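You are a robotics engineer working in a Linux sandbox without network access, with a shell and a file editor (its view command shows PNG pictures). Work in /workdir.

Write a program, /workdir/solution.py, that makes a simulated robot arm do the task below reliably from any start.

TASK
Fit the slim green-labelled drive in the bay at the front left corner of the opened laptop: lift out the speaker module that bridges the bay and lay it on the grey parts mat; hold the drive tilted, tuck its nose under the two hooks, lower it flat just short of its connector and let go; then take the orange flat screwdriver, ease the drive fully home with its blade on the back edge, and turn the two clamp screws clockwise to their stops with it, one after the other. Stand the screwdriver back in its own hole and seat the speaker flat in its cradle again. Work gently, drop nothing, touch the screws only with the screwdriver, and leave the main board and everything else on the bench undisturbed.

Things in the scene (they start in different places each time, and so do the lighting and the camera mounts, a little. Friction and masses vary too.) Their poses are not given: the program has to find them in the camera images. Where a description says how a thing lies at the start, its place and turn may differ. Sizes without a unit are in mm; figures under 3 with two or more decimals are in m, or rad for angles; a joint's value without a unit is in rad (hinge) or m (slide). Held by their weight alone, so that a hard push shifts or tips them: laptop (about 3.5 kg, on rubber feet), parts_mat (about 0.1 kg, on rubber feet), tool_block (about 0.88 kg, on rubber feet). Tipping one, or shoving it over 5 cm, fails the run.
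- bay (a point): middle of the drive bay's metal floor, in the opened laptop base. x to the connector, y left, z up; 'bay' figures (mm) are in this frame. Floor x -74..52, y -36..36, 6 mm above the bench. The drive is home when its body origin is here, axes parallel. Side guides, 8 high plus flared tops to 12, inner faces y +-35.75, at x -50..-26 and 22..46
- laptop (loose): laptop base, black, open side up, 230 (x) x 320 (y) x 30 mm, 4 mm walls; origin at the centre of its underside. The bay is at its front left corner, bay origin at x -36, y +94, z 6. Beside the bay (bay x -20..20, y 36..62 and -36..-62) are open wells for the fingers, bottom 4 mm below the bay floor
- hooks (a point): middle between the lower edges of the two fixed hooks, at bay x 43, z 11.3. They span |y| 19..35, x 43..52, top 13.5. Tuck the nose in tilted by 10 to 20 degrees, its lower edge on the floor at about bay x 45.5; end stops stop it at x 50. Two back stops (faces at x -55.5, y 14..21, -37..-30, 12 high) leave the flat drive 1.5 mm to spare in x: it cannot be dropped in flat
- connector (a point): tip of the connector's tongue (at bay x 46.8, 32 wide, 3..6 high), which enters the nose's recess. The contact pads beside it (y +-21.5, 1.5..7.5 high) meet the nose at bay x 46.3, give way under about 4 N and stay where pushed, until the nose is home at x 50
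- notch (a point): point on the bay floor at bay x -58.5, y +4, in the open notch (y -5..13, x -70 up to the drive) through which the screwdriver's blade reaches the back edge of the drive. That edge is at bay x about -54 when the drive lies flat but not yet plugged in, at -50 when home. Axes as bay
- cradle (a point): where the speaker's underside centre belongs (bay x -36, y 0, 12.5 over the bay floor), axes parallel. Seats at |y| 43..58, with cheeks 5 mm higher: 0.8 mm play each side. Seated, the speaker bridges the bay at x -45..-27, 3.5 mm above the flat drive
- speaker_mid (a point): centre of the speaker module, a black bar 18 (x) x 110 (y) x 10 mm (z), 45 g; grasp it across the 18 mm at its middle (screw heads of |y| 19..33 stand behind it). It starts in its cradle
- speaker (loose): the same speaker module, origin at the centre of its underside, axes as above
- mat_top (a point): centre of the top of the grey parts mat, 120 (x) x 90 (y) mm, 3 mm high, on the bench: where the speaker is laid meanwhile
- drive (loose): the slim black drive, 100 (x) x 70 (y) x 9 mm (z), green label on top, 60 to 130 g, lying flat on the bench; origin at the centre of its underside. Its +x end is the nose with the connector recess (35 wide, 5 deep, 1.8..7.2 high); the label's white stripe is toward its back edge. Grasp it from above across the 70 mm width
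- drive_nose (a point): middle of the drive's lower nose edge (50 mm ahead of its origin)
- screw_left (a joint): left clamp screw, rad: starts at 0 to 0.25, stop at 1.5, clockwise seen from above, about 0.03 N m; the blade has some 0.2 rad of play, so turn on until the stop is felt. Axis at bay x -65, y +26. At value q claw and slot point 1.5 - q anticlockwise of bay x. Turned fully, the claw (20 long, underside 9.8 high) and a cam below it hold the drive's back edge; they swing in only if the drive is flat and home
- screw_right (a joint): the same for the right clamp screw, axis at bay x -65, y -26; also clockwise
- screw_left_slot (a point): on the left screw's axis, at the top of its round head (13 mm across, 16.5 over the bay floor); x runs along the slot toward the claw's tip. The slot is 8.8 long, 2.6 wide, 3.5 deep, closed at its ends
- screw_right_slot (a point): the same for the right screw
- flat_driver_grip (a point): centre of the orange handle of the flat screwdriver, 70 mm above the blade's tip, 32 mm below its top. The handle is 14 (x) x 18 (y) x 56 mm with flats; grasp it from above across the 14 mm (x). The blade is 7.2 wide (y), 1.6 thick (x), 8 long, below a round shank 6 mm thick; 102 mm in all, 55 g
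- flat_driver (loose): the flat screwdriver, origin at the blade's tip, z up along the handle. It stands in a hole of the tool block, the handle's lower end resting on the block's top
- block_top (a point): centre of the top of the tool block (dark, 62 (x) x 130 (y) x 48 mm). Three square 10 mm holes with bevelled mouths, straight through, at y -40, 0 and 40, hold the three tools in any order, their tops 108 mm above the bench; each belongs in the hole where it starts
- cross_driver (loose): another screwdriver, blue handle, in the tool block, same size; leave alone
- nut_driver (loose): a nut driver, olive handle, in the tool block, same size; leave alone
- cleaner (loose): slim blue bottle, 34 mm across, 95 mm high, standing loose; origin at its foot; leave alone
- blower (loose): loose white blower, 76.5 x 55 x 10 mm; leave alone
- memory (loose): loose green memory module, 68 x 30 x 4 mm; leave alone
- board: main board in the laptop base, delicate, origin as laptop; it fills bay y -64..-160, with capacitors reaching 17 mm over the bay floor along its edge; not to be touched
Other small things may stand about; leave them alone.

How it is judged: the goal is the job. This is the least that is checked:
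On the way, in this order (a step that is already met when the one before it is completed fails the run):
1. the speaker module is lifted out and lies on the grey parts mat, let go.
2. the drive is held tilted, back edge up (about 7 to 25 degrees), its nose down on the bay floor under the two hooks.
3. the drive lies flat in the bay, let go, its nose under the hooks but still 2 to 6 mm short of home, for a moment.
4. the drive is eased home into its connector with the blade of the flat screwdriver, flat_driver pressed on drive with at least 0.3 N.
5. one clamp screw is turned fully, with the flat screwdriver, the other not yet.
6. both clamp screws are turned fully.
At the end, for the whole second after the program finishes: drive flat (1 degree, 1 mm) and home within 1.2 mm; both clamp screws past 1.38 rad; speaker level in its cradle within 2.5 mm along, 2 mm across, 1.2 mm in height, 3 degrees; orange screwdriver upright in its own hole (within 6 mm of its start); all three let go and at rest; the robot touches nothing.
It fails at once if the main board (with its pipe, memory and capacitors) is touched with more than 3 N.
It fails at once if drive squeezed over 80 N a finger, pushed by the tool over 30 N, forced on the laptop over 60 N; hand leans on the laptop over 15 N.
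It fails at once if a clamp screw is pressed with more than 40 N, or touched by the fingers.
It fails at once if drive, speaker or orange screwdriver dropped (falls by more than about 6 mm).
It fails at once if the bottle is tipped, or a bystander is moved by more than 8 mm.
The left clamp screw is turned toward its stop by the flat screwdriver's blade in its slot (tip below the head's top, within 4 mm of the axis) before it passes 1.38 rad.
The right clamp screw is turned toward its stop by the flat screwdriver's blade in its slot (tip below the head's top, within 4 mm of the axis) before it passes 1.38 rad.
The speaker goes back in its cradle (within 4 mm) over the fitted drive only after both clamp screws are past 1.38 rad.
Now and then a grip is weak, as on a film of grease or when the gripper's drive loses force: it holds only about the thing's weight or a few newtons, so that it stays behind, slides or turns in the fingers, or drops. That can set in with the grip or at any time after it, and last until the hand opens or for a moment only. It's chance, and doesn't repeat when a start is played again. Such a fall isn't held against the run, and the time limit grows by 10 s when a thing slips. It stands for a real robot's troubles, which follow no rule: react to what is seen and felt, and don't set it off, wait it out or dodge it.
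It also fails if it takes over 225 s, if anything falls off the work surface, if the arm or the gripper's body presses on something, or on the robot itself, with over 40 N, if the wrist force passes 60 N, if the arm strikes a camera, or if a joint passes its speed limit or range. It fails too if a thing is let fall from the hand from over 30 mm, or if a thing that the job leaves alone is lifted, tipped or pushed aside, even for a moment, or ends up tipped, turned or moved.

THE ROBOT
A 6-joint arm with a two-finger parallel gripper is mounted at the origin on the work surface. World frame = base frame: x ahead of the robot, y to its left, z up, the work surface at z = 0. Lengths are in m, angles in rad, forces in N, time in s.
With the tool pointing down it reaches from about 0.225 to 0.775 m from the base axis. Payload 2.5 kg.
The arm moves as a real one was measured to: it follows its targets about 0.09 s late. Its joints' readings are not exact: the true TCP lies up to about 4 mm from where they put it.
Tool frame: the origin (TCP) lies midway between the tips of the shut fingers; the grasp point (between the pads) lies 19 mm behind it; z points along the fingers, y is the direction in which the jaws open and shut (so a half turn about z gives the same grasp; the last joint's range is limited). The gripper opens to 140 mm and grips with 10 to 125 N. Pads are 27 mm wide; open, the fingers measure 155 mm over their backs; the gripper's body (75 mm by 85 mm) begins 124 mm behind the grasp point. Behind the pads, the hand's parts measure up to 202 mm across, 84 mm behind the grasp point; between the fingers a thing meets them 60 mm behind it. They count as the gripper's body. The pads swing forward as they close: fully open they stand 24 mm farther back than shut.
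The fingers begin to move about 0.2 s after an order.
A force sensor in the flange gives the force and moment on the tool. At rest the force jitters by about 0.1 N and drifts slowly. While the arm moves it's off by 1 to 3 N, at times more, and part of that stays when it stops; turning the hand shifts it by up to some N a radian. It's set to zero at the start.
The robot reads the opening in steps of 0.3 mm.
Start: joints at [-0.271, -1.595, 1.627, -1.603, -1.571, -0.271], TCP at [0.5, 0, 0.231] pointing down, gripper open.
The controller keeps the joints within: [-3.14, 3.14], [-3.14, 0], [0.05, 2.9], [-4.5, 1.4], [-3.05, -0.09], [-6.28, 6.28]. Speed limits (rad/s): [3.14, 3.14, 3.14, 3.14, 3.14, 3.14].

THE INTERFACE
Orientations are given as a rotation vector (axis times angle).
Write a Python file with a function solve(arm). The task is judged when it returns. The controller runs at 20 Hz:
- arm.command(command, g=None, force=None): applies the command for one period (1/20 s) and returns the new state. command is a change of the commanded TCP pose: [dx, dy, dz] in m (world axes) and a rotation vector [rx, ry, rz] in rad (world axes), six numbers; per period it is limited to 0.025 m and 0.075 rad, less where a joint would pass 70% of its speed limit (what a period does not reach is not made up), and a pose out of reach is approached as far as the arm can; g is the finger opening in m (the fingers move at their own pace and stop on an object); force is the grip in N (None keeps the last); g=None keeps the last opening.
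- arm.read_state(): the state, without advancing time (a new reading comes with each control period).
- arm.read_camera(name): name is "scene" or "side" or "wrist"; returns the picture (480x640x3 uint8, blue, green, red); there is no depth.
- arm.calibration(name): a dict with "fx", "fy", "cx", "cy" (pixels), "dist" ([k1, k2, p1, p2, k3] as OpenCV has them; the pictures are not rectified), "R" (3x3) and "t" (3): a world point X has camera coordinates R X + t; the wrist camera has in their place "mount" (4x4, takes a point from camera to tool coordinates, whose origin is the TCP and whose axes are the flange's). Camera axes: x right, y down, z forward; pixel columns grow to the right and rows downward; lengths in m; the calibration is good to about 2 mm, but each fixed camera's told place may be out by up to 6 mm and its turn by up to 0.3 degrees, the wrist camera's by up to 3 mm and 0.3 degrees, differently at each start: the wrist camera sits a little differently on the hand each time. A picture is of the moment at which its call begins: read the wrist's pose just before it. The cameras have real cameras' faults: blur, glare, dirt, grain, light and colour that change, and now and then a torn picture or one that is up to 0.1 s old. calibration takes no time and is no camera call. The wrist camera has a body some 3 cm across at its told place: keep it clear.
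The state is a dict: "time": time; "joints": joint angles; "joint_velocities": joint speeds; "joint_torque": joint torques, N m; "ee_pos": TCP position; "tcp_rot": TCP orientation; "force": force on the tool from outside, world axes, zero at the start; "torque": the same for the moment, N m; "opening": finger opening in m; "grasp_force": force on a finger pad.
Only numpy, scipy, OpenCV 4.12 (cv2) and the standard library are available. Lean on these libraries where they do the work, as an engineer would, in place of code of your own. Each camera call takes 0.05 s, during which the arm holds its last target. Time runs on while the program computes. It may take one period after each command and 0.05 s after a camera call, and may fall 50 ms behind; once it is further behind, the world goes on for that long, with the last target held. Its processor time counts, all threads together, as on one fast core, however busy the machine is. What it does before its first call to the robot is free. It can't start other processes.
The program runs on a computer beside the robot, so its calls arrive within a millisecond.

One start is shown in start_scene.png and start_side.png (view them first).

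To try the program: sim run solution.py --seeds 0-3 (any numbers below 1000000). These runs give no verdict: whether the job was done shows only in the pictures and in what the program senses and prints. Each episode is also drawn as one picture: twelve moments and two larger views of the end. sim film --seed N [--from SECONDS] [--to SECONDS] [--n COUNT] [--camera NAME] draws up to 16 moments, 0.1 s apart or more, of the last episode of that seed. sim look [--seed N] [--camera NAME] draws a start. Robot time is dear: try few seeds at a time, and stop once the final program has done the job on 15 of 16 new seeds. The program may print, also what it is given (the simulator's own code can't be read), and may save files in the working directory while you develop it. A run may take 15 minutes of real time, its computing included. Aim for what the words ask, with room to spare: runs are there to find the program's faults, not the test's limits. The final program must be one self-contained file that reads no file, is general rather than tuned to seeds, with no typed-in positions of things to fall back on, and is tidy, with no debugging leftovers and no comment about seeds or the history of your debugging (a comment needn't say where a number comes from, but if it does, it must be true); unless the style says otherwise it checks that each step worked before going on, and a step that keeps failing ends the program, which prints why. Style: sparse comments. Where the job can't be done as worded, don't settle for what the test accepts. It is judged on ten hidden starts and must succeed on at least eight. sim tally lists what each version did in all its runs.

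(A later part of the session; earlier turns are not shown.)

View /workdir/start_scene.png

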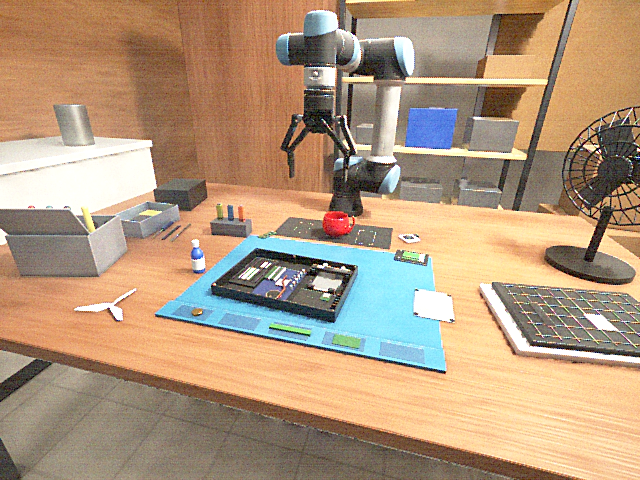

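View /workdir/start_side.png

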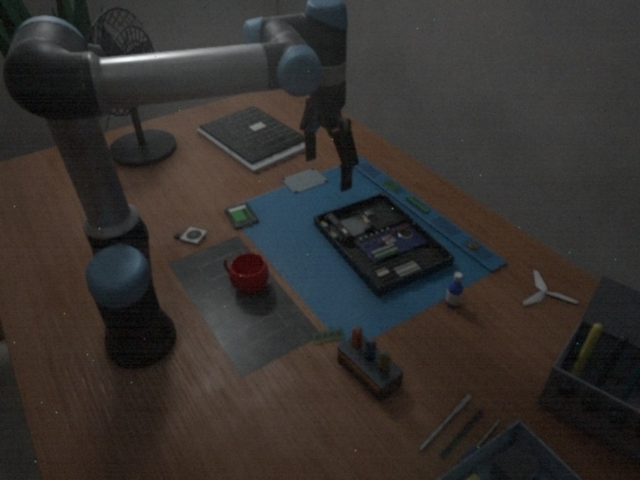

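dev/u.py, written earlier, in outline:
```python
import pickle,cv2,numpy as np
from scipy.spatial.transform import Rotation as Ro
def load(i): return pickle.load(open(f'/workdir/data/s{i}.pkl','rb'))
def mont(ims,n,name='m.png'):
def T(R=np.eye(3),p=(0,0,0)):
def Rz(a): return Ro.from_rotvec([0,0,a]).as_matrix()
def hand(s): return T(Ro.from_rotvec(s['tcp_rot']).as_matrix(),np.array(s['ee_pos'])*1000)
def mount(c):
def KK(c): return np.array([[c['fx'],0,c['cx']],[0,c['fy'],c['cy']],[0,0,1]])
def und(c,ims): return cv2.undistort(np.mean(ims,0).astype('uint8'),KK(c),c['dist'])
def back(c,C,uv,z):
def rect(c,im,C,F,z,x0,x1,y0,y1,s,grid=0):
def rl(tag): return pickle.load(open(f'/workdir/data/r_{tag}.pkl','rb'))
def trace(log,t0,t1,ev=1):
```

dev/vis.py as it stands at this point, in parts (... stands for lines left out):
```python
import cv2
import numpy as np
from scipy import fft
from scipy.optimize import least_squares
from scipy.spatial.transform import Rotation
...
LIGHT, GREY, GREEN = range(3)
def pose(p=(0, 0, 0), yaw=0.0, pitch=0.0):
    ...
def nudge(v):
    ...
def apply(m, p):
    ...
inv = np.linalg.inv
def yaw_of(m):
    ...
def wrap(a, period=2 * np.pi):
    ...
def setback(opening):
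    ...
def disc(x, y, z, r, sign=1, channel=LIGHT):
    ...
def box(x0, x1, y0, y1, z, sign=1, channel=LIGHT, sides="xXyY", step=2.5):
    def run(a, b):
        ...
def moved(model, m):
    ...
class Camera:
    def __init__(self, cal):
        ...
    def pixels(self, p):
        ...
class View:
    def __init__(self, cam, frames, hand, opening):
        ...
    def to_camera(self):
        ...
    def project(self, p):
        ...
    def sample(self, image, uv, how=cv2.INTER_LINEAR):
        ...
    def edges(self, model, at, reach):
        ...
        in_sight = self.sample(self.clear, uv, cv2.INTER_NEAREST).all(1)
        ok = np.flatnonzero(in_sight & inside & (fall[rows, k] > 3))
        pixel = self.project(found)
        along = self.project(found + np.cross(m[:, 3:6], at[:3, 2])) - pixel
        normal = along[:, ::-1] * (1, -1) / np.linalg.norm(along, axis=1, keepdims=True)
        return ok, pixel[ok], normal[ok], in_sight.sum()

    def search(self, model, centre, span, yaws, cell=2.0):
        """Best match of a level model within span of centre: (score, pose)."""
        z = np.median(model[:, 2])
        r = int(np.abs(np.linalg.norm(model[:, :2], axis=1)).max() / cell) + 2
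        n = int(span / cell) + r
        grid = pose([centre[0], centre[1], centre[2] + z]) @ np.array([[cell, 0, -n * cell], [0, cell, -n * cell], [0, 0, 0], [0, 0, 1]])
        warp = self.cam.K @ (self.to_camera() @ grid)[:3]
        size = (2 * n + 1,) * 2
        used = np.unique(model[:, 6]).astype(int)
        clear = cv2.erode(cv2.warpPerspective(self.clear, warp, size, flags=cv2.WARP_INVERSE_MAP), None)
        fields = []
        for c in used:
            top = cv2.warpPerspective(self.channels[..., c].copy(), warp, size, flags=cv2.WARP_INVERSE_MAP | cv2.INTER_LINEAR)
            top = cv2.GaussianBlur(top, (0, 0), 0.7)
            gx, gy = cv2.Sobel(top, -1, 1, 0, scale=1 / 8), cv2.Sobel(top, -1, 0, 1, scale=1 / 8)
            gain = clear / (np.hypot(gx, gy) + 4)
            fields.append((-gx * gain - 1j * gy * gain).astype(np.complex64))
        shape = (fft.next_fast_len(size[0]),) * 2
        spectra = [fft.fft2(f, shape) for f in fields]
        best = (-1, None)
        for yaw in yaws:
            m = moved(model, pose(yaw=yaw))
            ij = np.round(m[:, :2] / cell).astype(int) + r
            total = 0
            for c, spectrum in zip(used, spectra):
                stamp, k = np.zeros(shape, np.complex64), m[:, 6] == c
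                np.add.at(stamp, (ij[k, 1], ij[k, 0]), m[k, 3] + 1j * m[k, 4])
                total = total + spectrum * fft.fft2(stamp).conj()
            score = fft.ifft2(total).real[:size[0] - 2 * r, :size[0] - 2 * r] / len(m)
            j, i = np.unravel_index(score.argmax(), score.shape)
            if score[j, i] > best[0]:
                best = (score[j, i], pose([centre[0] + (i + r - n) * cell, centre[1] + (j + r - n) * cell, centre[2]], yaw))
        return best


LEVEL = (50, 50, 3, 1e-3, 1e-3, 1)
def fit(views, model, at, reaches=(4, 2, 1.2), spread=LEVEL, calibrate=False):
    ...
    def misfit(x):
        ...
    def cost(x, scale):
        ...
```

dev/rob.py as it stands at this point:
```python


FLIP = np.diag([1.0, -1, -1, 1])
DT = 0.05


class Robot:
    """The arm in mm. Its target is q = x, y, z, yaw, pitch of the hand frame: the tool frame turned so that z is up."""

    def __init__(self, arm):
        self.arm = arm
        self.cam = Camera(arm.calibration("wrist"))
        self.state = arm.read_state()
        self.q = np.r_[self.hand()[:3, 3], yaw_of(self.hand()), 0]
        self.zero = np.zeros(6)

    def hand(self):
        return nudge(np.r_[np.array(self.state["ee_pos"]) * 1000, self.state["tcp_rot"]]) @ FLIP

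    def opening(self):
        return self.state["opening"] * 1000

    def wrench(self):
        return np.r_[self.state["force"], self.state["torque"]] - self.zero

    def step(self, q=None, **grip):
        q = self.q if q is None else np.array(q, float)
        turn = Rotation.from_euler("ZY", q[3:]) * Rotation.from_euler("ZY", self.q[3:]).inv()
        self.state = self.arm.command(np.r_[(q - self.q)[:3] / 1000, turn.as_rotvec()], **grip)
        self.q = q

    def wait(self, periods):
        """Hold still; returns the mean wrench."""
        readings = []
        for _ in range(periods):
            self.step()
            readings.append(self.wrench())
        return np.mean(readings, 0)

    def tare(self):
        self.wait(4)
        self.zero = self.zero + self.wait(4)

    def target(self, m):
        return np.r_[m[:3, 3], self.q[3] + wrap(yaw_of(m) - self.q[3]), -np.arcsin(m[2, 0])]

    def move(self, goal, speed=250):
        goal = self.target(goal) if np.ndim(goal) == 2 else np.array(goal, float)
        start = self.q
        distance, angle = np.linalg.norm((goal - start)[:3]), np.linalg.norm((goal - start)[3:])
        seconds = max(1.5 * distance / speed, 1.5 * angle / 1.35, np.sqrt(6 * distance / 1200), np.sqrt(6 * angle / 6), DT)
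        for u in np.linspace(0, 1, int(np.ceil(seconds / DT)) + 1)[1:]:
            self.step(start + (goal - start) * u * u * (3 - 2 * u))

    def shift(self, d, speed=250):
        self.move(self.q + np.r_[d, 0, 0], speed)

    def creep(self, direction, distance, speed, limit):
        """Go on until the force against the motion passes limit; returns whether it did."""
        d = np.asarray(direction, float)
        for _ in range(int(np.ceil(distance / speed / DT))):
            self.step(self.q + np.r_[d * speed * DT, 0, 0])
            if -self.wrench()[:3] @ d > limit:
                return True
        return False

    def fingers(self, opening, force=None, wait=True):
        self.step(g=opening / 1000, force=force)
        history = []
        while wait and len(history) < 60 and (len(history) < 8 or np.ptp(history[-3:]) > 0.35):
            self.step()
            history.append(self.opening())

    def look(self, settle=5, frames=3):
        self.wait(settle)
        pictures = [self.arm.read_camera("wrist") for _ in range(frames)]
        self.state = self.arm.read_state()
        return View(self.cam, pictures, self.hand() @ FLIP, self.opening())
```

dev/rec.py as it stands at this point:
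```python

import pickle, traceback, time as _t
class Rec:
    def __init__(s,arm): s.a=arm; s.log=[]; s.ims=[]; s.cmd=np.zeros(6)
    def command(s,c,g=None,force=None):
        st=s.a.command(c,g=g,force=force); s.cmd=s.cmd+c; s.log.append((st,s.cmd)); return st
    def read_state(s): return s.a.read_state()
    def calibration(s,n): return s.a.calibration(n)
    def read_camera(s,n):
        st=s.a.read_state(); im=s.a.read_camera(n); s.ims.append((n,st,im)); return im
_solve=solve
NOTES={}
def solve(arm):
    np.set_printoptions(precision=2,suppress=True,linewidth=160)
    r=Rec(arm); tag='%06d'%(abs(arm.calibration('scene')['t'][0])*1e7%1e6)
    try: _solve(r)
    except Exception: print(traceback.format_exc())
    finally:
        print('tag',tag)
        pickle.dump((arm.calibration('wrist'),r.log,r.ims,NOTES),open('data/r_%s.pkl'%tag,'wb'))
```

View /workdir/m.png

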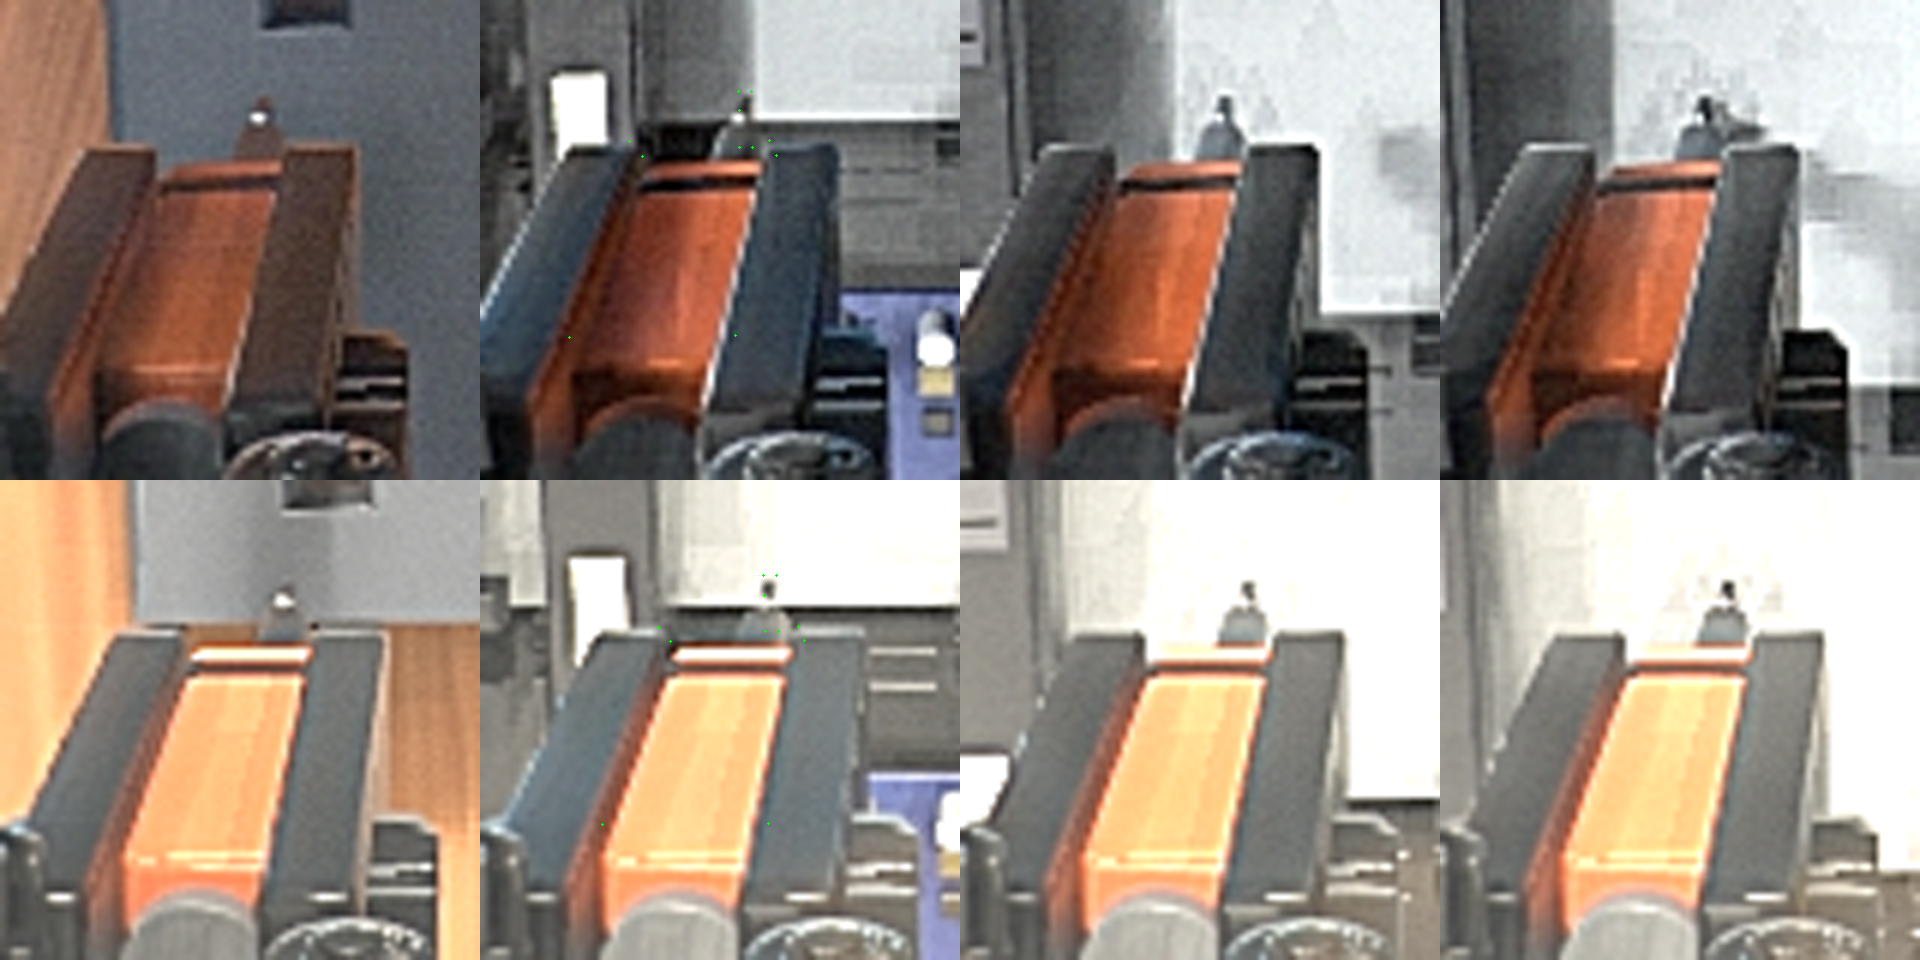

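```bash
cd /workdir/dev; python3 - <<'E'
s=open('vis.py').read()
s=s.replace('''    def search(self''','''    def contrast(self, model, at):
        m = moved(model, at)
        uv = self.project(m[:, None, :3] + np.array([[-0.9], [0.9]]) * m[:, None, 3:6])
        pair = self.sample(self.channels, uv)[np.arange(len(m)), :, m[:, 6].astype(int)]
        return np.mean(np.tanh((pair[:, 0] - pair[:, 1]) / 25) * self.sample(self.clear, uv, cv2.INTER_NEAREST).all(1))

    def search(self''')
open('vis.py','w').write(s)
E
cat >> models.py <<'E'
SPEAKER_LOOSE = np.vstack([SPEAKER, box(-9, 9, -55, 55, 10, -1, step=4)])
SCREW = np.vstack([box(-4.4, 4.4, -1.3, 1.3, 16.5, -1, sides="yY", step=1.2),
                   box(8, 20, -4, 4, 12, -1, GREY, "XyY", 1.2)])
E
cat > rob.py <<'E'


FLIP = np.diag([1.0, -1, -1, 1])
DT = 0.05
DOWN = np.array([0, 0, -1.0])
QUARTER = np.pi / 2


class Setback(Exception):
    """A step did not work, but can be tried again."""


class Failure(Exception):
    """The job cannot go on."""


class Robot:
    """The arm in mm. Its target is q = x, y, z, yaw, pitch of the hand frame: the tool frame turned so that z is up."""

    def __init__(self, arm):
        self.arm = arm
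        self.cam = Camera(arm.calibration("wrist"))
        self.state = arm.read_state()
        self.q = np.r_[self.hand()[:3, 3], yaw_of(self.hand()), 0]
        self.zero = np.zeros(6)
        self.turning_bias = np.zeros(3)
        self.held_width = None

    def say(self, *a):
        print("%.1f" % self.state["time"], *a)

    def hand(self):
        return nudge(np.r_[np.array(self.state["ee_pos"]) * 1000, self.state["tcp_rot"]]) @ FLIP

    def opening(self):
        return self.state["opening"] * 1000

    def wrench(self):
        return np.r_[self.state["force"] - self.hand()[:3, :3] @ self.turning_bias, self.state["torque"]] - self.zero

    def step(self, q=None, **grip):
        q = self.q if q is None else np.array(q, float)
        turn = Rotation.from_euler("ZY", q[3:]) * Rotation.from_euler("ZY", self.q[3:]).inv()
        self.state = self.arm.command(np.r_[(q - self.q)[:3] / 1000, turn.as_rotvec()], **grip)
        self.q = q
        if self.held_width and self.opening() < self.held_width - 5:
            self.held_width = None
            raise Setback("it slipped out of the fingers")

    def wait(self, periods):
        """Hold still; returns the mean wrench."""
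        readings = []
        for _ in range(periods):
            self.step()
            readings.append(self.wrench())
        return np.mean(readings, 0)

    def tare(self, settle=4):
        self.wait(settle)
        self.zero = self.zero + self.wait(4)

    def target(self, m):
        return np.r_[m[:3, 3], self.q[3] + wrap(yaw_of(m) - self.q[3]), -np.arcsin(m[2, 0])]

    def move(self, goal, speed=300, via=None):
        """Smooth move to a hand pose (to the yaw within half a turn of the start's), bent toward via."""
        start = self.q
        goal = np.r_[goal[:3, 3], wrap(yaw_of(goal) - 0.3) + 0.3, -np.arcsin(goal[2, 0])] if np.ndim(goal) == 2 else np.array(goal, float)
        middle = (start + goal) / 2
        if via is not None:
            middle[:2] = via
        distance = np.linalg.norm((middle - start)[:3]) + np.linalg.norm((goal - middle)[:3])
        angle = np.linalg.norm((goal - start)[3:])
        seconds = max(1.5 * distance / speed, 1.5 * angle / 1.35, np.sqrt(6 * distance / 1200), np.sqrt(angle), DT)
        for u in np.linspace(0, 1, int(np.ceil(seconds / DT)) + 1)[1:]:
            u = u * u * (3 - 2 * u)
            self.step((1 - u) ** 2 * start + 2 * u * (1 - u) * middle + u * u * goal)

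    def shift(self, d, speed=300):
        self.move(self.q + np.r_[d, 0, 0], speed)

    def rise(self, z, speed=300):
        if self.q[2] < z:
            self.shift((0, 0, z - self.q[2]), speed)

    def halt(self):
        self.step(np.r_[self.hand()[:3, 3], self.q[3:]])

    def creep(self, direction, distance, speed, limit):
        """Go on until the force against the motion passes limit; returns whether it did."""
        d = np.asarray(direction, float)
        n = max(1, int(np.ceil(distance / speed / DT)))
        for k in range(n + 3):
            self.step(self.q + np.r_[d * distance / n * (k < n), 0, 0])
            if -self.wrench()[:3] @ d > limit:
                self.halt()
                return True
        return False

    def fingers(self, opening, force=None, wait=True):
        self.held_width = None
        self.step(g=opening / 1000, force=force)
        history = []
        while wait and len(history) < 40 and (len(history) < 8 or np.ptp(history[-3:]) > 0.35):
            self.step()
            history.append(self.opening())

    def grip(self, width, force):
        self.fingers(0, force)
        if abs(self.opening() - width + 1.5) > 3.5:
            raise Setback("the fingers closed to %.0f mm, not %.0f" % (self.opening(), width))
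        self.held_width = self.opening()

    def look(self, settle=5, frames=3):
        self.wait(settle)
        pictures = [self.arm.read_camera("wrist") for _ in range(frames)]
        self.state = self.arm.read_state()
        return View(self.cam, pictures, self.hand() @ FLIP, self.opening())
E
cat > job.py <<'E'


CRADLE = pose((-36, 0, 12.5))
SCREWS = (pose((-65, 26, 0)), pose((-65, -26, 0)))
TILT = np.radians(14)
CARRY = 48
HIGH = 135
IN_JAWS = (3, 0.3, 3, 0.002, 0.1, 0.005)


def level(m):
    return pose(m[:3, 3], yaw_of(m))


class Job:
    def __init__(self, arm):
        self.r = Robot(arm)

    def in_bay(self, m):
        return inv(self.bay) @ m

    def survey(self, wanted, places):
        """Find models {name: (model, yaws)} by looking down from one place after another."""
        r, found = self.r, {}
        for x, y in places:
            r.rise(HIGH)
            r.move((x, y, 250, 0, 0))
            view = r.look()
            for name, (model, yaws) in wanted.items():
                if name not in found:
                    score, at = view.search(model, (x + 50, y, 0), 240, np.radians(yaws))
                    at, agree = fit([view], model, at)
                    r.say(name, score, agree, at[:3, 3])
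                    if score > 0.4 and agree > 0.7:
                        found[name] = level(at)
            if len(found) == len(wanted):
                return found
        raise Failure("cannot find the " + " or the ".join(set(wanted) - set(found)))

    def find_things(self):
        r = self.r
        view = r.look(1)
        score, bay = view.search(LAPTOP, r.q[:3] * (1, 1, 0) + (50, 90, 6), 220, np.radians(np.arange(-40, 41, 2)), 3)
        self.bay, agree = fit([view], LAPTOP, bay)
        r.say("laptop", score, agree)
        if agree < 0.5:
            raise Failure("cannot find the laptop")
        found = self.survey({"drive": (DRIVE, np.arange(0, 360, 6)), "mat": (MAT, np.arange(-90, 90, 5))},
                            [(420, 300), (310, 280), (540, 260), (420, 180), (420, 400)])
        self.drive, self.mat = found["drive"], found["mat"]

    def calibrate(self):
        r, views, rows, forces = self.r, [], [], []
        for yaw, place in ((QUARTER, (-10, -60, 50)), (0, (-45, -10, 50)), (-QUARTER, (-10, 30, 50))):
            goal = self.bay @ pose(place, yaw)
            if not views:
                r.move(pose((0, 0, 60)) @ goal)
            r.move(goal)
            views.append(r.look())
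            rows.append(np.c_[r.hand()[:3, :2], np.eye(3)])
            forces.append(r.wait(3)[:3])
        r.turning_bias[:2] = np.linalg.lstsq(np.vstack(rows), np.concatenate(forces), rcond=None)[0][:2]
        bay, agree = fit(views, LAPTOP, self.bay, (5, 2.5, 1.2), (50, 50, 3, 0.003, 0.003, 1), True)
        r.say("calibrated", agree, bay[:3, 3], (r.cam.mount - r.cam.told)[:3, 3], bay[2, :2] * 1000, r.turning_bias)
        if agree < 0.55:
            raise Failure("the close views of the laptop do not agree")
        self.bay = level(bay)
        r.fingers(0, 20, wait=False)
        r.move(self.bay @ pose((5, 0, 50), -QUARTER))
        r.wait(8)
        r.move(self.bay @ pose((5, 0, 4.5), -QUARTER), 100)
        r.tare()
        if not r.creep(DOWN, 10, 4, 1.8):
            raise Failure("did not feel the bay floor")
        error = self.in_bay(r.hand())[2, 3] + 0.1
        r.shift((0, 0, 40))
        self.bay[2, 3] += error
        r.cam.mount[2, 3] -= error
        r.say("floor", error)
        self.speaker = self.bay @ CRADLE
        self.angles = self.screw_angles(views)
        NOTES.update(bay=self.bay, mount=r.cam.mount)

    def screw_angles(self, views):
        """Direction of each slot and claw, anticlockwise of bay x."""
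        angles = []
        for screw in SCREWS:
            at = max((self.bay @ screw @ pose(yaw=a) for a in np.arange(-0.12, 1.7, 0.04)),
                     key=lambda m: sum(v.contrast(SCREW, m) for v in views))
            at, agree = fit(views, SCREW, at, (1.2, 1), (0.3, 0.3, 0.3, 1e-3, 1e-3, 0.1))
            angles.append(yaw_of(self.in_bay(at)))
            self.r.say("screw", agree, self.in_bay(at)[:3, 3], "%.3f" % angles[-1])
        return angles

    def carry(self, goal, height):
        """Low and along an L, to keep to the far side of whatever stands near the base."""
        r = self.r
        r.rise(height, 150)
        a, b = r.q[:2], goal[:2, 3]
        near, far = (a, b) if a[0] < b[0] else (b, a)
        above = goal.copy()
        above[2, 3] = max(height, goal[2, 3])
        r.move(above, via=(far[0], near[1]) if near[1] > far[1] else None)

    def held(self, model, expected):
        """Pose of the held thing in the hand frame."""
        r = self.r
        view = r.look()
        at, agree = fit([view], model, r.hand() @ expected, (3, 1.5, 1), (3, 3, 1.5, 0.01, 0.01, 0.02))
        now = inv(r.hand()) @ at
        r.say("held", agree, (inv(expected) @ now)[:3, 3], Rotation.from_matrix((inv(expected) @ now)[:3, :3]).as_rotvec(degrees=True))
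        return now

    def pick_speaker(self):
        r = self.r
        grasp = pose((0, 0, 1.5), -QUARTER)
        r.fingers(60, wait=False)
        self.carry(self.speaker @ pose((0, 15, 35), -QUARTER), CARRY + 10)
        r.move(self.speaker @ pose((0, 15, 35), -QUARTER))
        at, agree = fit([r.look()], SPEAKER, self.speaker, spread=(5, 5, 0.5, 1e-3, 1e-3, 0.1))
        r.say("speaker", agree, (inv(self.speaker) @ at)[:3, 3])
        self.speaker = level(at)
        r.fingers(27, wait=False)
        r.move(self.speaker @ pose((0, 0, 20), -QUARTER))
        r.wait(4)
        r.move(self.speaker @ pose((0, 0, 12), -QUARTER))
        r.tare(2)
        if r.creep(DOWN, 10.5, 12, 4):
            raise Setback("the fingers met something beside the speaker")
        r.grip(18, 25)
        r.say(r.opening(), r.wait(2))
        r.shift((0, 0, 10), 40)
        return self.held(SPEAKER, inv(grasp))

    def put_speaker(self, where, in_hand):
        r = self.r
        self.carry(where @ inv(in_hand), CARRY)
        r.move(level(pose((0, 0, 9)) @ where @ inv(in_hand)), 120)
        in_hand = self.held(SPEAKER, in_hand)
        goal = level(where @ inv(in_hand))
        r.move(pose((0, 0, 7)) @ goal)
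        r.tare(2)
        r.creep(DOWN, 10, 5, 2.5)
        r.say("down", (inv(goal) @ r.hand())[:3, 3], r.wait(2))
        r.fingers(27)
        self.speaker = where
        r.shift((0, 0, 30), 120)
        r.fingers(60, wait=False)
        r.move(self.speaker @ pose((0, 15, 35), -QUARTER))
        at, agree = fit([r.look()], SPEAKER, self.speaker)
        r.say("speaker put", agree, (inv(self.speaker) @ at)[:3, 3], yaw_of(inv(self.speaker) @ at))
        self.speaker = level(at)

    def park_speaker(self):
        self.put_speaker(self.mat @ pose((0, 0, 3), QUARTER), self.pick_speaker())

    def seat_speaker(self):
        self.put_speaker(self.bay @ CRADLE, self.pick_speaker())

    def fit_drive(self):
        r = self.r
        r.fingers(90, wait=False)
        self.carry(self.drive @ pose((-20, 0, 35)), CARRY + 10)
        r.move(self.drive @ pose((-20, 0, 35)))
        at, agree = fit([r.look()], DRIVE, self.drive, (6, 3, 1.2))
        r.say("drive", agree, (inv(self.drive) @ at)[:3, 3])
        self.drive = level(at)
        r.fingers(79, wait=False)
        grasp = pose((3, 0, 1.8 - setback(68)))
        r.move(pose((0, 0, 20)) @ self.drive @ grasp)
        r.move(pose((0, 0, 8)) @ self.drive @ grasp)
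        r.tare(2)
        if r.creep(DOWN, 8, 12, 4):
            raise Setback("the fingers met something beside the drive")
        r.grip(70, 40)
        r.say(r.opening(), r.wait(2))
        r.shift((0, 0, 8), 40)
        in_hand = self.held(DRIVE, inv(grasp))

        def nose_at(x, z, tilt):
            return self.bay @ pose((x, 0, z), pitch=tilt) @ pose((-50, 0, 0)) @ inv(in_hand)

        self.carry(nose_at(38, CARRY - 6, 0), CARRY)
        r.move(nose_at(38, 18, TILT), 120)
        in_hand = self.held(DRIVE, in_hand)
        r.move(nose_at(38, 3, TILT), 40)
        r.tare()
        r.creep(DOWN, 6, 3, 1.5)
        floor = self.in_bay(r.hand() @ in_hand @ pose((50, 0, 0)))[2, 3]
        r.say("nose on floor", floor)
        z = floor + 0.25
        for x in np.linspace(38, 46, 24):
            r.step(r.target(nose_at(x, z, TILT)))
        r.say("tucked", r.wait(5))
        in_hand = self.held(DRIVE, in_hand)
        for tilt in np.linspace(TILT, 0, 40):
            r.step(r.target(nose_at(46, z, tilt)))
            if r.wrench()[2] > 6:
                break
        r.say("flat", tilt, r.wait(4))
        r.fingers(78)
        r.shift((0, 0, 40), 100)
        r.fingers(100, wait=False)
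        r.move(self.bay @ pose((-45, 0, 45)))
        view = r.look()
        at, agree = fit([view], DRIVE, self.bay @ pose((-4, 0, 0)), spread=(5, 5, 3, 0.05, 0.05, 0.1))
        r.say("drive in", agree, self.in_bay(at)[:3, 3], Rotation.from_matrix(self.in_bay(at)[:3, :3]).as_rotvec(degrees=True))
        self.angles = self.screw_angles([view])

    def find_tool(self):
        r = self.r
        r.fingers(140, wait=False)
        block = self.survey({"tool block": (BLOCK, np.arange(-90, 90, 4))}, [(420, -340), (320, -340), (520, -340), (420, -220)])["tool block"]
        r.move(block @ pose((-35, 0, HIGH)))
        view = r.look()
        block, agree = fit([view], BLOCK, block)
        r.say("block", agree)
        holes = [level(block) @ pose((0, y, 6)) for y in (-40, 0, 40)]
        colours = np.array([view.sample(view.bgr, view.project(apply(h, [(0, 0, z) for z in range(50, 80, 2)]))[None])[0].mean(0) for h in holes])
        orange = (colours[:, 2] - colours[:, 1]) / colours.sum(1)
        r.say("orange", orange)
        self.hole = holes[np.argmax(orange)]

    def pick_tool(self):
        r = self.r
        r.move(self.hole @ pose((0, -30, HIGH - 15), QUARTER))
        at, agree = fit([r.look()], CAP, self.hole, (3, 1.5, 1), (5, 5, 0.3, 1e-3, 1e-3, 1e-3))
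        r.say("cap", agree, (inv(self.hole) @ at)[:3, 3])
        self.tool = level(at)
        r.fingers(28, wait=False)
        r.move(self.tool @ pose((0, 0, HIGH - 15), QUARTER))
        r.wait(10)
        r.move(self.tool @ pose((0, 0, 51), QUARTER), 100)
        r.tare()
        r.grip(14, 60)
        r.say(r.opening(), r.wait(2))
        self.tip = pose((0, 0, -51))
        r.look()
        r.shift((0, 0, 110), 120)
        r.look()

    def blade_at(self, frame):
        return frame @ inv(self.tip)

    def push_home(self):
        r = self.r
        notch = self.bay @ pose((-59.5, 4, 0), QUARTER)
        self.carry(self.blade_at(notch), r.q[2])
        r.move(self.blade_at(notch @ pose((0, 0, 20))), 200)
        r.look()
        r.move(self.blade_at(notch @ pose((0, 0, 3))), 40)
        r.tare()
        r.creep(DOWN, 7, 4, 1.8)
        self.tip[2, 3] = -self.in_bay(r.hand())[2, 3] - 0.1
        r.say("tip", self.tip[:3, 3])
        r.move(self.blade_at(notch @ pose((0, 0, 2.5))))
        r.tare(2)
        r.creep(self.bay[:3, 0], 11, 4, 14)
        r.say("pushed", self.in_bay(r.hand())[:3, 3], r.wait(3))
        r.shift(-3 * self.bay[:3, 0])
        if PROBE:
            for yaw, x in ((QUARTER, -53), (0, -56)):
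                r.move(self.blade_at(self.bay @ pose((-57, 4, 2.5), yaw)))
                r.move(self.blade_at(self.bay @ pose((x, 4, 2.5), yaw)))
                r.tare()
                r.creep(self.bay[:3, 0], 5, 1.5, 1.5)
                r.say("probe", self.in_bay(r.hand())[:3, 3], r.wait(3))
                r.shift(-4 * self.bay[:3, 0])
        r.shift((0, 0, 30), 100)
        self.inspect()

    def inspect(self):
        r = self.r
        r.move(self.blade_at(self.bay @ pose((-50, -65, 32), QUARTER)))
        view = r.look()
        at, agree = fit([view], DRIVE, self.bay @ pose((-1, 0, 0)), spread=(5, 5, 0.5, 1e-3, 1e-3, 0.1))
        r.say("drive in", agree, self.in_bay(at)[:3, 3])
        self.angles = self.screw_angles([view])

    def turn_screw(self, k):
        r = self.r
        angle = self.angles[k]
        slot = self.bay @ SCREWS[k] @ pose(yaw=angle)
        r.move(self.blade_at(slot @ pose((0, 0, 30))))
        r.move(self.blade_at(slot @ pose((0, 0, 18))), 60)
        r.tare()
        for along, across in ((0, 0), (1, 0), (-1, 0), (0, 0.7), (0, -0.7), (1, 0.7), (1, -0.7), (-1, 0.7), (-1, -0.7), (2, 0), (-2, 0)):
            r.move(self.blade_at(slot @ pose((along, across, 17.6))))
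            r.wait(2)
            r.creep(DOWN, 5.6, 4, 2)
            depth = 16.5 - self.in_bay(r.hand() @ self.tip)[2, 3]
            r.say("depth", along, across, depth, r.wrench())
            if depth > 2:
                break
            r.shift((0, 0, 1.2))
        else:
            raise Setback("the blade does not enter the slot")
        self.tip[:2, 3] -= (along, across)
        z = 16.5 - depth + 0.6

        def turned(a):
            return r.target(self.blade_at(self.bay @ SCREWS[k] @ pose((0, 0, z), a)))

        r.move(turned(angle))
        r.wait(3)
        while angle > -0.45:
            angle -= (0.6 if angle > 0.1 else 0.15) * DT
            r.step(turned(angle))
            if r.wrench()[5] > 0.15:
                break
        r.say("turned", angle, r.wrench())
        r.move(turned(angle + 0.15))
        r.say(r.wait(3))
        r.shift((0, 0, 18), 60)
        self.inspect()

    def stow_tool(self):
        r = self.r
        above = self.tool @ pose((0, 0, 51 + 110), QUARTER)
        self.carry(above, above[2, 3])
        r.move(self.tool @ pose((0, 0, 51 + 48), QUARTER), 150)
        r.look()
        r.tare(1)
        r.creep(DOWN, 43, 25, 4)
        r.creep(DOWN, 8, 6, 2.5)
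        r.say("stowed", (inv(self.tool) @ r.hand())[:3, 3], r.wait(2))
        r.fingers(28)
        r.rise(HIGH, 150)

    def run(self):
        self.find_things()
        self.calibrate()
        self.park_speaker()
        self.fit_drive()
        self.find_tool()
        self.pick_tool()
        self.push_home()
        self.turn_screw(0)
        self.turn_screw(1)
        self.stow_tool()
        self.r.move(pose((0, 0, HIGH)) @ self.speaker @ pose(yaw=-QUARTER))
        self.seat_speaker()

PROBE = True
def solve(arm):
    Job(arm).run()
E
cat > mk.sh <<'E'
cd /workdir/dev; cat vis.py models.py rob.py job.py rec.py > run.py
E
sh mk.sh; cd ..; sim run dev/run.py --seeds 1-2
```

```text
seed 1: stopped at 125.85 s: the program stopped with an error, or used up its computing time (125.85 s, 0.4 s of it while the program computed)
  peaks (forces smoothed over 0.04 s; joint_speed as a share of its limit): {'wrist_N': 9.78, 'joint_speed': 0.51}
  printed:
    Traceback (most recent call last):
      File "/workdir/dev/run.py", line 701, in solve
        pickle.dump((arm.calibration('wrist'),r.log,r.ims,NOTES),open('data/r_%s.pkl'%tag,'wb'))
        ~~~~~~~~~~~^^^^^^^^^^^^^^^^^^^^^^^^^^^^^^^^^^^^^^^^^^^^^^^^^^^^^^^^^^^^^^^^^^^^^^^^^^^^^
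    OSError: [Errno 27] File too large
    0.2 laptop 0.49499956 0.8848684210526315
    2.4 drive 0.6889969 0.9523809523809523 [367.48 375.12  -1.27]
    2.4 mat 0.8101888 1.0 [525.42 363.24   1.89]
    10.1 calibrated 0.9181818181818182 [562.18 202.83   8.35] [ 0.32  3.71 -0.26] [ 4.37 -2.53] [ 2.09 -2.77  0.  ]
    14.2 floor -1.385735785198127
    14.2 screw 1.0 [-65.08  26.16  -0.52] 1.361
    14.2 screw 1.0 [-65.1  -25.83  -0.69] 1.306
    15.6 speaker 1.0 [-0.29  0.06  0.04]
    18.3 16.334999999999997 [0.18 0.12 1.56 0.03 0.02 0.  ]
    19.1 held 1.0 [-0.35 -0.13 -0.2 ] [ 0.05 -0.   -0.24]
    21.9 held 0.9444444444444444 [ 0.03  0.15 -0.16] [0.17 0.03 0.17]
    24.2 down [-0.02  0.   -1.1 ] [-0.88 -0.35  1.83 -0.11  0.23 -0.  ]
    25.8 speaker put 0.6447368421052632 [-0.95 -0.51  2.32] 0.024907987441846694
    28.7 drive 0.9735449735449735 [2.16 2.27 1.19]
    31.1 67.716 [-0.22  0.3   5.64 -0.05  0.27  0.02]
    31.8 held 0.9869281045751634 [ 0.52 -0.05  0.53] [ 0.57 -0.59 -0.29]
    35.2 held 0.9803921568627451 [-0.47  0.04 -0.64] [0.17 0.26 0.03]
    37.5 nose on floor -0.6488821738999349
    38.9 tucked [-4.11 -0.77  2.39 -0.28  1.59 -0.03]
    39.3 held 0.9738562091503268 [-0.14  0.02 -0.2 ] [ 0.02 -0.12  0.02]
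    41.5 flat 0.0 [-0.74 -0.36  2.52 -0.1   0.38 -0.  ]
    43.5 drive in 0.9841269841269841 [-3.46 -0.08 -0.41] [ 0.59 -1.26  0.13]
    43.5 screw 1.0 [-64.75  26.11  -0.03] 1.359
    43.5 screw 1.0 [-64.77 -25.83  -0.06] 1.302
    47.4 tool block 0.6506343 0.9210526315789473 [ 566.55 -443.55    3.04]
    48.9 block 0.9605263157894737
    48.9 orange [-0.03  0.    0.23]
    51.0 cap 0.9 [ 0.1   1.17 -0.  ]
    54.0 12.771 [-0.1  -0.08  1.61  0.08  0.07 -0.01]
    62.5 tip [  0.     0.   -51.18]
    66.0 pushed [-49.61   4.17  53.14] [-8.14  0.39  1.98 -0.06  2.73  0.01]
    69.0 probe [-50.52   4.04  53.51] [-1.04 -0.5   0.29 -0.04  0.25  0.01]
    74.4 probe [-52.17   4.01  53.52] [-1.21 -0.03  0.3  -0.03  0.33  0.01]
    77.2 drive in 0.9841269841269841 [ 0.12 -0.23 -0.46]
    77.2 screw 1.0 [-64.97  25.99   0.  ] 1.364
    77.2 screw 1.0 [-64.96 -25.92  -0.01] 1.311
    80.0 depth 0 0 3.58025365393895 [-0.48  1.2   4.02  0.47  0.3   0.01]
    86.0 turned -0.4514158304841587 [-0.05  0.53  0.65 -0.2   0.04 -0.02]
    86.5 [ 0.54  0.47 -0.    0.01 -0.17 -0.02]
    89.5 drive in 0.9788359788359788 [ 0.12 -0.23 -0.46]
    89.5 screw 1.0 [-64.89  26.     0.01] -0.007
    89.5 screw 1.0 [-64.96 -25.91  -0.01] 1.311
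    92.2 depth 0 0 3.582668360309203 [-0.72  0.87  3.7   0.22  0.31 -0.  ]
    98.0 turned -0.4510599041312255 [ 0.04 -0.38  0.84 -0.49 -0.   -0.  ]
    98.5 [-0.03 -0.43 -0.06 -0.29 -0.1  -0.  ]
    101.5 drive in 0.9735449735449735 [ 0.12 -0.23 -0.46]
    101.5 screw 1.0 [-64.87  26.     0.  ] -0.008
    101.5 screw 1.0 [-64.89 -25.99   0.02] 0.001
    109.5 stowed [-0.01 -0.02 51.11] [-0.4  -0.03  1.63  0.2   0.19 -0.01]
    116.0 speaker 0.6710526315789473 [ 0.07 -0.13  0.07]
    118.7 16.038 [-0.81 -0.58  1.6  -0.01  0.03 -0.03]
    119.5 held 1.0 [-0.53  0.2  -2.  ] [ 0.09  0.08 -0.26]
    122.2 held 1.0 [-0.01  0.21 -1.31] [-0.1   0.01  0.08]
    124.2 down [-0.    0.09  0.1 ] [ 0.78  0.62  0.71  0.04 -0.04  0.02]
    125.8 speaker put 1.0 [0.34 0.25 0.08] -0.010924309759948283
    tag 016007
seed 2: stopped at 125.40 s: the program stopped with an error, or used up its computing time (125.4 s, 0.45 s of it while the program computed)
  peaks (forces smoothed over 0.04 s; joint_speed as a share of its limit): {'wrist_N': 8.0, 'joint_speed': 0.53}
  printed:
    Traceback (most recent call last):
      File "/workdir/dev/run.py", line 701, in solve
        pickle.dump((arm.calibration('wrist'),r.log,r.ims,NOTES),open('data/r_%s.pkl'%tag,'wb'))
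        ~~~~~~~~~~~^^^^^^^^^^^^^^^^^^^^^^^^^^^^^^^^^^^^^^^^^^^^^^^^^^^^^^^^^^^^^^^^^^^^^^^^^^^^^
    OSError: [Errno 27] File too large
    0.2 laptop 0.50530785 0.9023508137432188
    2.4 drive 0.5316076 1.0 [622.1  230.27   2.73]
    2.4 mat 0.72328997 0.9435483870967742 [347.62 249.48  -0.49]
    10.2 calibrated 0.9044394281414597 [600.89  46.1    7.73] [ 1.4   1.31 -0.49] [ 2.57 -3.58] [ 1.05 -0.49  0.  ]
    14.1 floor -0.7682871173402731
    14.1 screw 0.975609756097561 [-65.13  26.11  -0.49] 1.355
    14.1 screw 0.983739837398374 [-65.19 -26.02  -0.72] 1.433
    15.5 speaker 0.9342105263157895 [-0.07 -0.01 -0.18]
    18.2 16.334999999999997 [-0.35 -0.47  1.77  0.04 -0.01  0.01]
    19.0 held 1.0 [-0.23 -0.03  0.06] [ 0.23  0.01 -0.01]
    22.3 held 0.972972972972973 [ 0.33 -0.1   0.37] [ 0.23  0.01 -0.5 ]
    23.9 down [0.   0.   2.08] [-1.42 -0.08  3.33 -0.16  0.35 -0.  ]
    25.5 speaker put 0.9605263157894737 [0.02 0.21 1.14] 0.006275455544250799
    29.9 drive 0.9788359788359788 [-0.61  0.7  -2.59]
    32.3 67.41900000000001 [-0.25  0.4   3.53  0.   -0.01  0.01]
    33.0 held 0.9743589743589743 [ 0.07  0.17 -0.49] [ 0.18 -0.11 -0.24]
    37.7 held 0.9871794871794872 [-0.12  0.06 -0.16] [ 0.28  0.13 -0.05]
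    40.2 nose on floor -1.0758894589502042
    41.7 tucked [-4.07  0.49  2.24  0.09  1.57 -0.02]
    42.1 held 0.9871794871794872 [-0.05  0.03 -0.1 ] [ 0.1  -0.11 -0.02]
    44.3 flat 0.0 [ 0.38  0.04  2.1  -0.04  0.36  0.01]
    46.3 drive in 0.9682539682539683 [-3.49 -0.23 -0.56] [ 1.   -1.11  0.19]
    46.3 screw 0.926829268292683 [-64.87  26.02  -0.02] 1.349
    46.3 screw 1.0 [-64.91 -26.    -0.02] 1.424
    49.5 tool block 0.7856119 0.9605263157894737 [ 500.88 -303.8     0.98]
    50.9 block 0.9868421052631579
    50.9 orange [ 0.11 -0.02 -0.01]
    53.0 cap 0.85 [-0.22  0.89 -0.03]
    56.0 12.771 [ 0.    0.12  1.87  0.09  0.09 -0.  ]
    63.2 tip [  0.     0.   -51.14]
    66.7 pushed [-49.68   4.07  53.05] [-8.17  1.05  1.09  0.25  2.87  0.01]
    69.5 probe [-50.7    4.01  53.49] [-0.81 -0.17  0.14  0.01  0.17  0.  ]
    74.7 probe [-52.54   4.02  53.48] [-0.95  0.3   0.27  0.03  0.37 -0.01]
    77.5 drive in 0.9841269841269841 [ 0.12 -0.83 -0.59]
    77.5 screw 0.975609756097561 [-65.08  25.76   0.01] 1.355
    77.5 screw 0.926829268292683 [-65.08 -26.27   0.04] 1.434
    80.3 depth 0 0 3.6234239559942303 [-0.18  0.22  3.36  0.06  0.22 -0.  ]
    86.3 turned -0.4526172287833222 [-0.22 -0.47  0.55 -0.2   0.13  0.01]
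    86.9 [ 0.34  0.    0.04 -0.06  0.01  0.02]
    89.8 drive in 0.9841269841269841 [ 0.13 -0.83 -0.68]
    89.8 screw 1.0 [-64.95  25.89  -0.03] -0.016
    89.8 screw 0.9512195121951219 [-65.06 -26.21   0.03] 1.435
    92.5 depth 0 0 3.608846604345967 [-0.65  0.26  3.62  0.03  0.2  -0.  ]
    98.7 turned -0.45456103526001795 [-0.54 -1.45  0.17 -0.49  0.05  0.03]
    99.2 [ 0.11 -0.53 -0.07 -0.38 -0.02 -0.  ]
    102.2 drive in 0.9841269841269841 [ 0.14 -0.83 -0.66]
    102.2 screw 1.0 [-64.94  25.89  -0.03] -0.016
    102.2 screw 1.0 [-64.87 -25.96  -0.03] -0.020
    108.9 stowed [ 0.01 -0.04 51.07] [-0.36  0.21  1.58  0.17  0.16 -0.  ]
    114.7 speaker 0.9342105263157895 [-0.   -0.16  0.16]
    117.5 16.334999999999997 [ 0.01 -0.15  3.44 -0.12  0.27  0.05]
    118.2 held 0.9444444444444444 [ 0.09  0.24 -0.58] [ 0.08  0.02 -0.28]
    121.5 held 1.0 [-0.18  0.25 -0.33] [ 0.12 -0.    0.23]
    123.8 down [-0.01  0.23 -1.24] [ 0.31 -0.55  1.11  0.03 -0.06  0.01]
    125.4 speaker put 0.9473684210526315 [ 0.49  0.18 -1.85] -0.0034669550642233244
    tag 496348
seed 1 drawn, picture: /workdir/pics/film_9_1.png
seed 2 drawn, picture: /workdir/pics/film_9_2.png
2 run
```

```bash
cd /workdir/dev; rm ../data/r_*; python3 - <<'E'
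s=open('rec.py').read()
s=s.replace("s.ims.append((n,st,im)); return im","""
        if s.ims and s.last==len(s.log) and s.ims[-1][0]==n: s.ims[-1][2].append(im)
        else: s.ims.append((n,st,[im]))
        s.last=len(s.log); return im""").replace("read_camera(n); \n","read_camera(n)\n")
s=s.replace("r.log,r.ims,NOTES","r.log,[(n,st,np.round(np.mean(i,0)).astype('uint8')) for n,st,i in r.ims][-60:],NOTES")
open('rec.py','w').write(s)
E
sed -i 's/PROBE = True/PROBE = False/' job.py; sh mk.sh; cd ..; sim run dev/run.py --seeds 3 | tee o.txt; cd dev;  python3 -c "
from u import *
import re
o=open('../o.txt').read()
c,log,ims,N=rl(re.findall('tag (\d+)',o)[0]); plot(log)
t=float(re.findall('([\d.]+) turned',o)[0]); trace(log,t-6.5,t+1,2)
t=float(re.findall('([\d.]+) pushed',o)[0]); trace(log,t-3,t+.2,2)
" 2>/dev/null
```

View /workdir/pics/film_9_1.png

```text
seed 3: ran (23.67 s, 0.52 s of it while the program computed)
  peaks (forces smoothed over 0.04 s; joint_speed as a share of its limit): {'wrist_N': 5.06, 'joint_speed': 0.58}
  printed:
    0.2 laptop 0.6021988 0.9209726443768997
    2.4 drive 0.35923436 0.5608465608465608 [589.78 447.37  -3.24]
    2.4 mat 0.80778664 1.0 [496.54 373.5    2.29]
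    3.7 drive 0.35736048 0.3386243386243386 [492.94 513.52   1.08]
    5.4 drive 0.74592245 0.9735449735449735 [685.25 232.7    1.78]
    13.0 calibrated 0.8938714499252616 [530.33  -8.91   8.89] [-1.24  1.33  0.06] [ 2.78 -5.06] [0.52 0.4  0.  ]
    17.2 floor -1.8596750574847563
    17.2 screw 0.8861788617886179 [-64.94  26.08  -0.34] 1.277
    17.2 screw 0.991869918699187 [-65.05 -25.94  -0.53] 1.468
    18.6 speaker 1.0 [-0.01 -0.18  0.05]
    21.3 16.334999999999997 [-0.24  0.14  2.1   0.03  0.06 -0.  ]
    22.1 held 0.9722222222222222 [ 0.02 -0.03 -0.2 ] [ 0.15  0.01 -0.32]
    Traceback (most recent call last):
      File "/workdir/dev/run.py", line 700, in solve
        try: _solve(r)
             ~~~~~~^^^
      File "/workdir/dev/run.py", line 681, in solve
        Job(arm).run()
        ~~~~~~~~~~~~^^
      File "/workdir/dev/run.py", line 668, in run
        self.park_speaker()
        ~~~~~~~~~~~~~~~~~^^
      File "/workdir/dev/run.py", line 490, in park_speaker
        self.put_speaker(self.mat @ pose((0, 0, 3), QUARTER), self.pick_speaker())
        ~~~~~~~~~~~~~~~~^^^^^^^^^^^^^^^^^^^^^^^^^^^^^^^^^^^^^^^^^^^^^^^^^^^^^^^^^^
      File "/workdir/dev/run.py", line 472, in put_speaker
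        self.carry(where @ inv(in_hand), CARRY)
        ~~~~~~~~~~^^^^^^^^^^^^^^^^^^^^^^^^^^^^^
      File "/workdir/dev/run.py", line 433, in carry
        r.rise(height, 150)
        ~~~~~~^^^^^^^^^^^^^
      File "/workdir/dev/run.py", line 301, in rise
        self.shift((0, 0, z - self.q[2]), speed)
        ~~~~~~~~~~^^^^^^^^^^^^^^^^^^^^^^^^^^^^^^
      File "/workdir/dev/run.py", line 297, in shift
        self.move(self.q + np.r_[d, 0, 0], speed)
        ~~~~~~~~~^^^^^^^^^^^^^^^^^^^^^^^^^^^^^^^^
      File "/workdir/dev/run.py", line 294, in move
        self.step((1 - u) ** 2 * start + 2 * u * (1 - u) * middle + u * u * goal)
        ~~~~~~~~~^^^^^^^^^^^^^^^^^^^^^^^^^^^^^^^^^^^^^^^^^^^^^^^^^^^^^^^^^^^^^^^^
      File "/workdir/dev/run.py", line 265, in step
        raise Setback("it slipped out of the fingers")
    program.Setback: it slipped out of the fingers
    
    tag 403431
seed 3 drawn, picture: /workdir/pics/film_10_3.png
1 run
```

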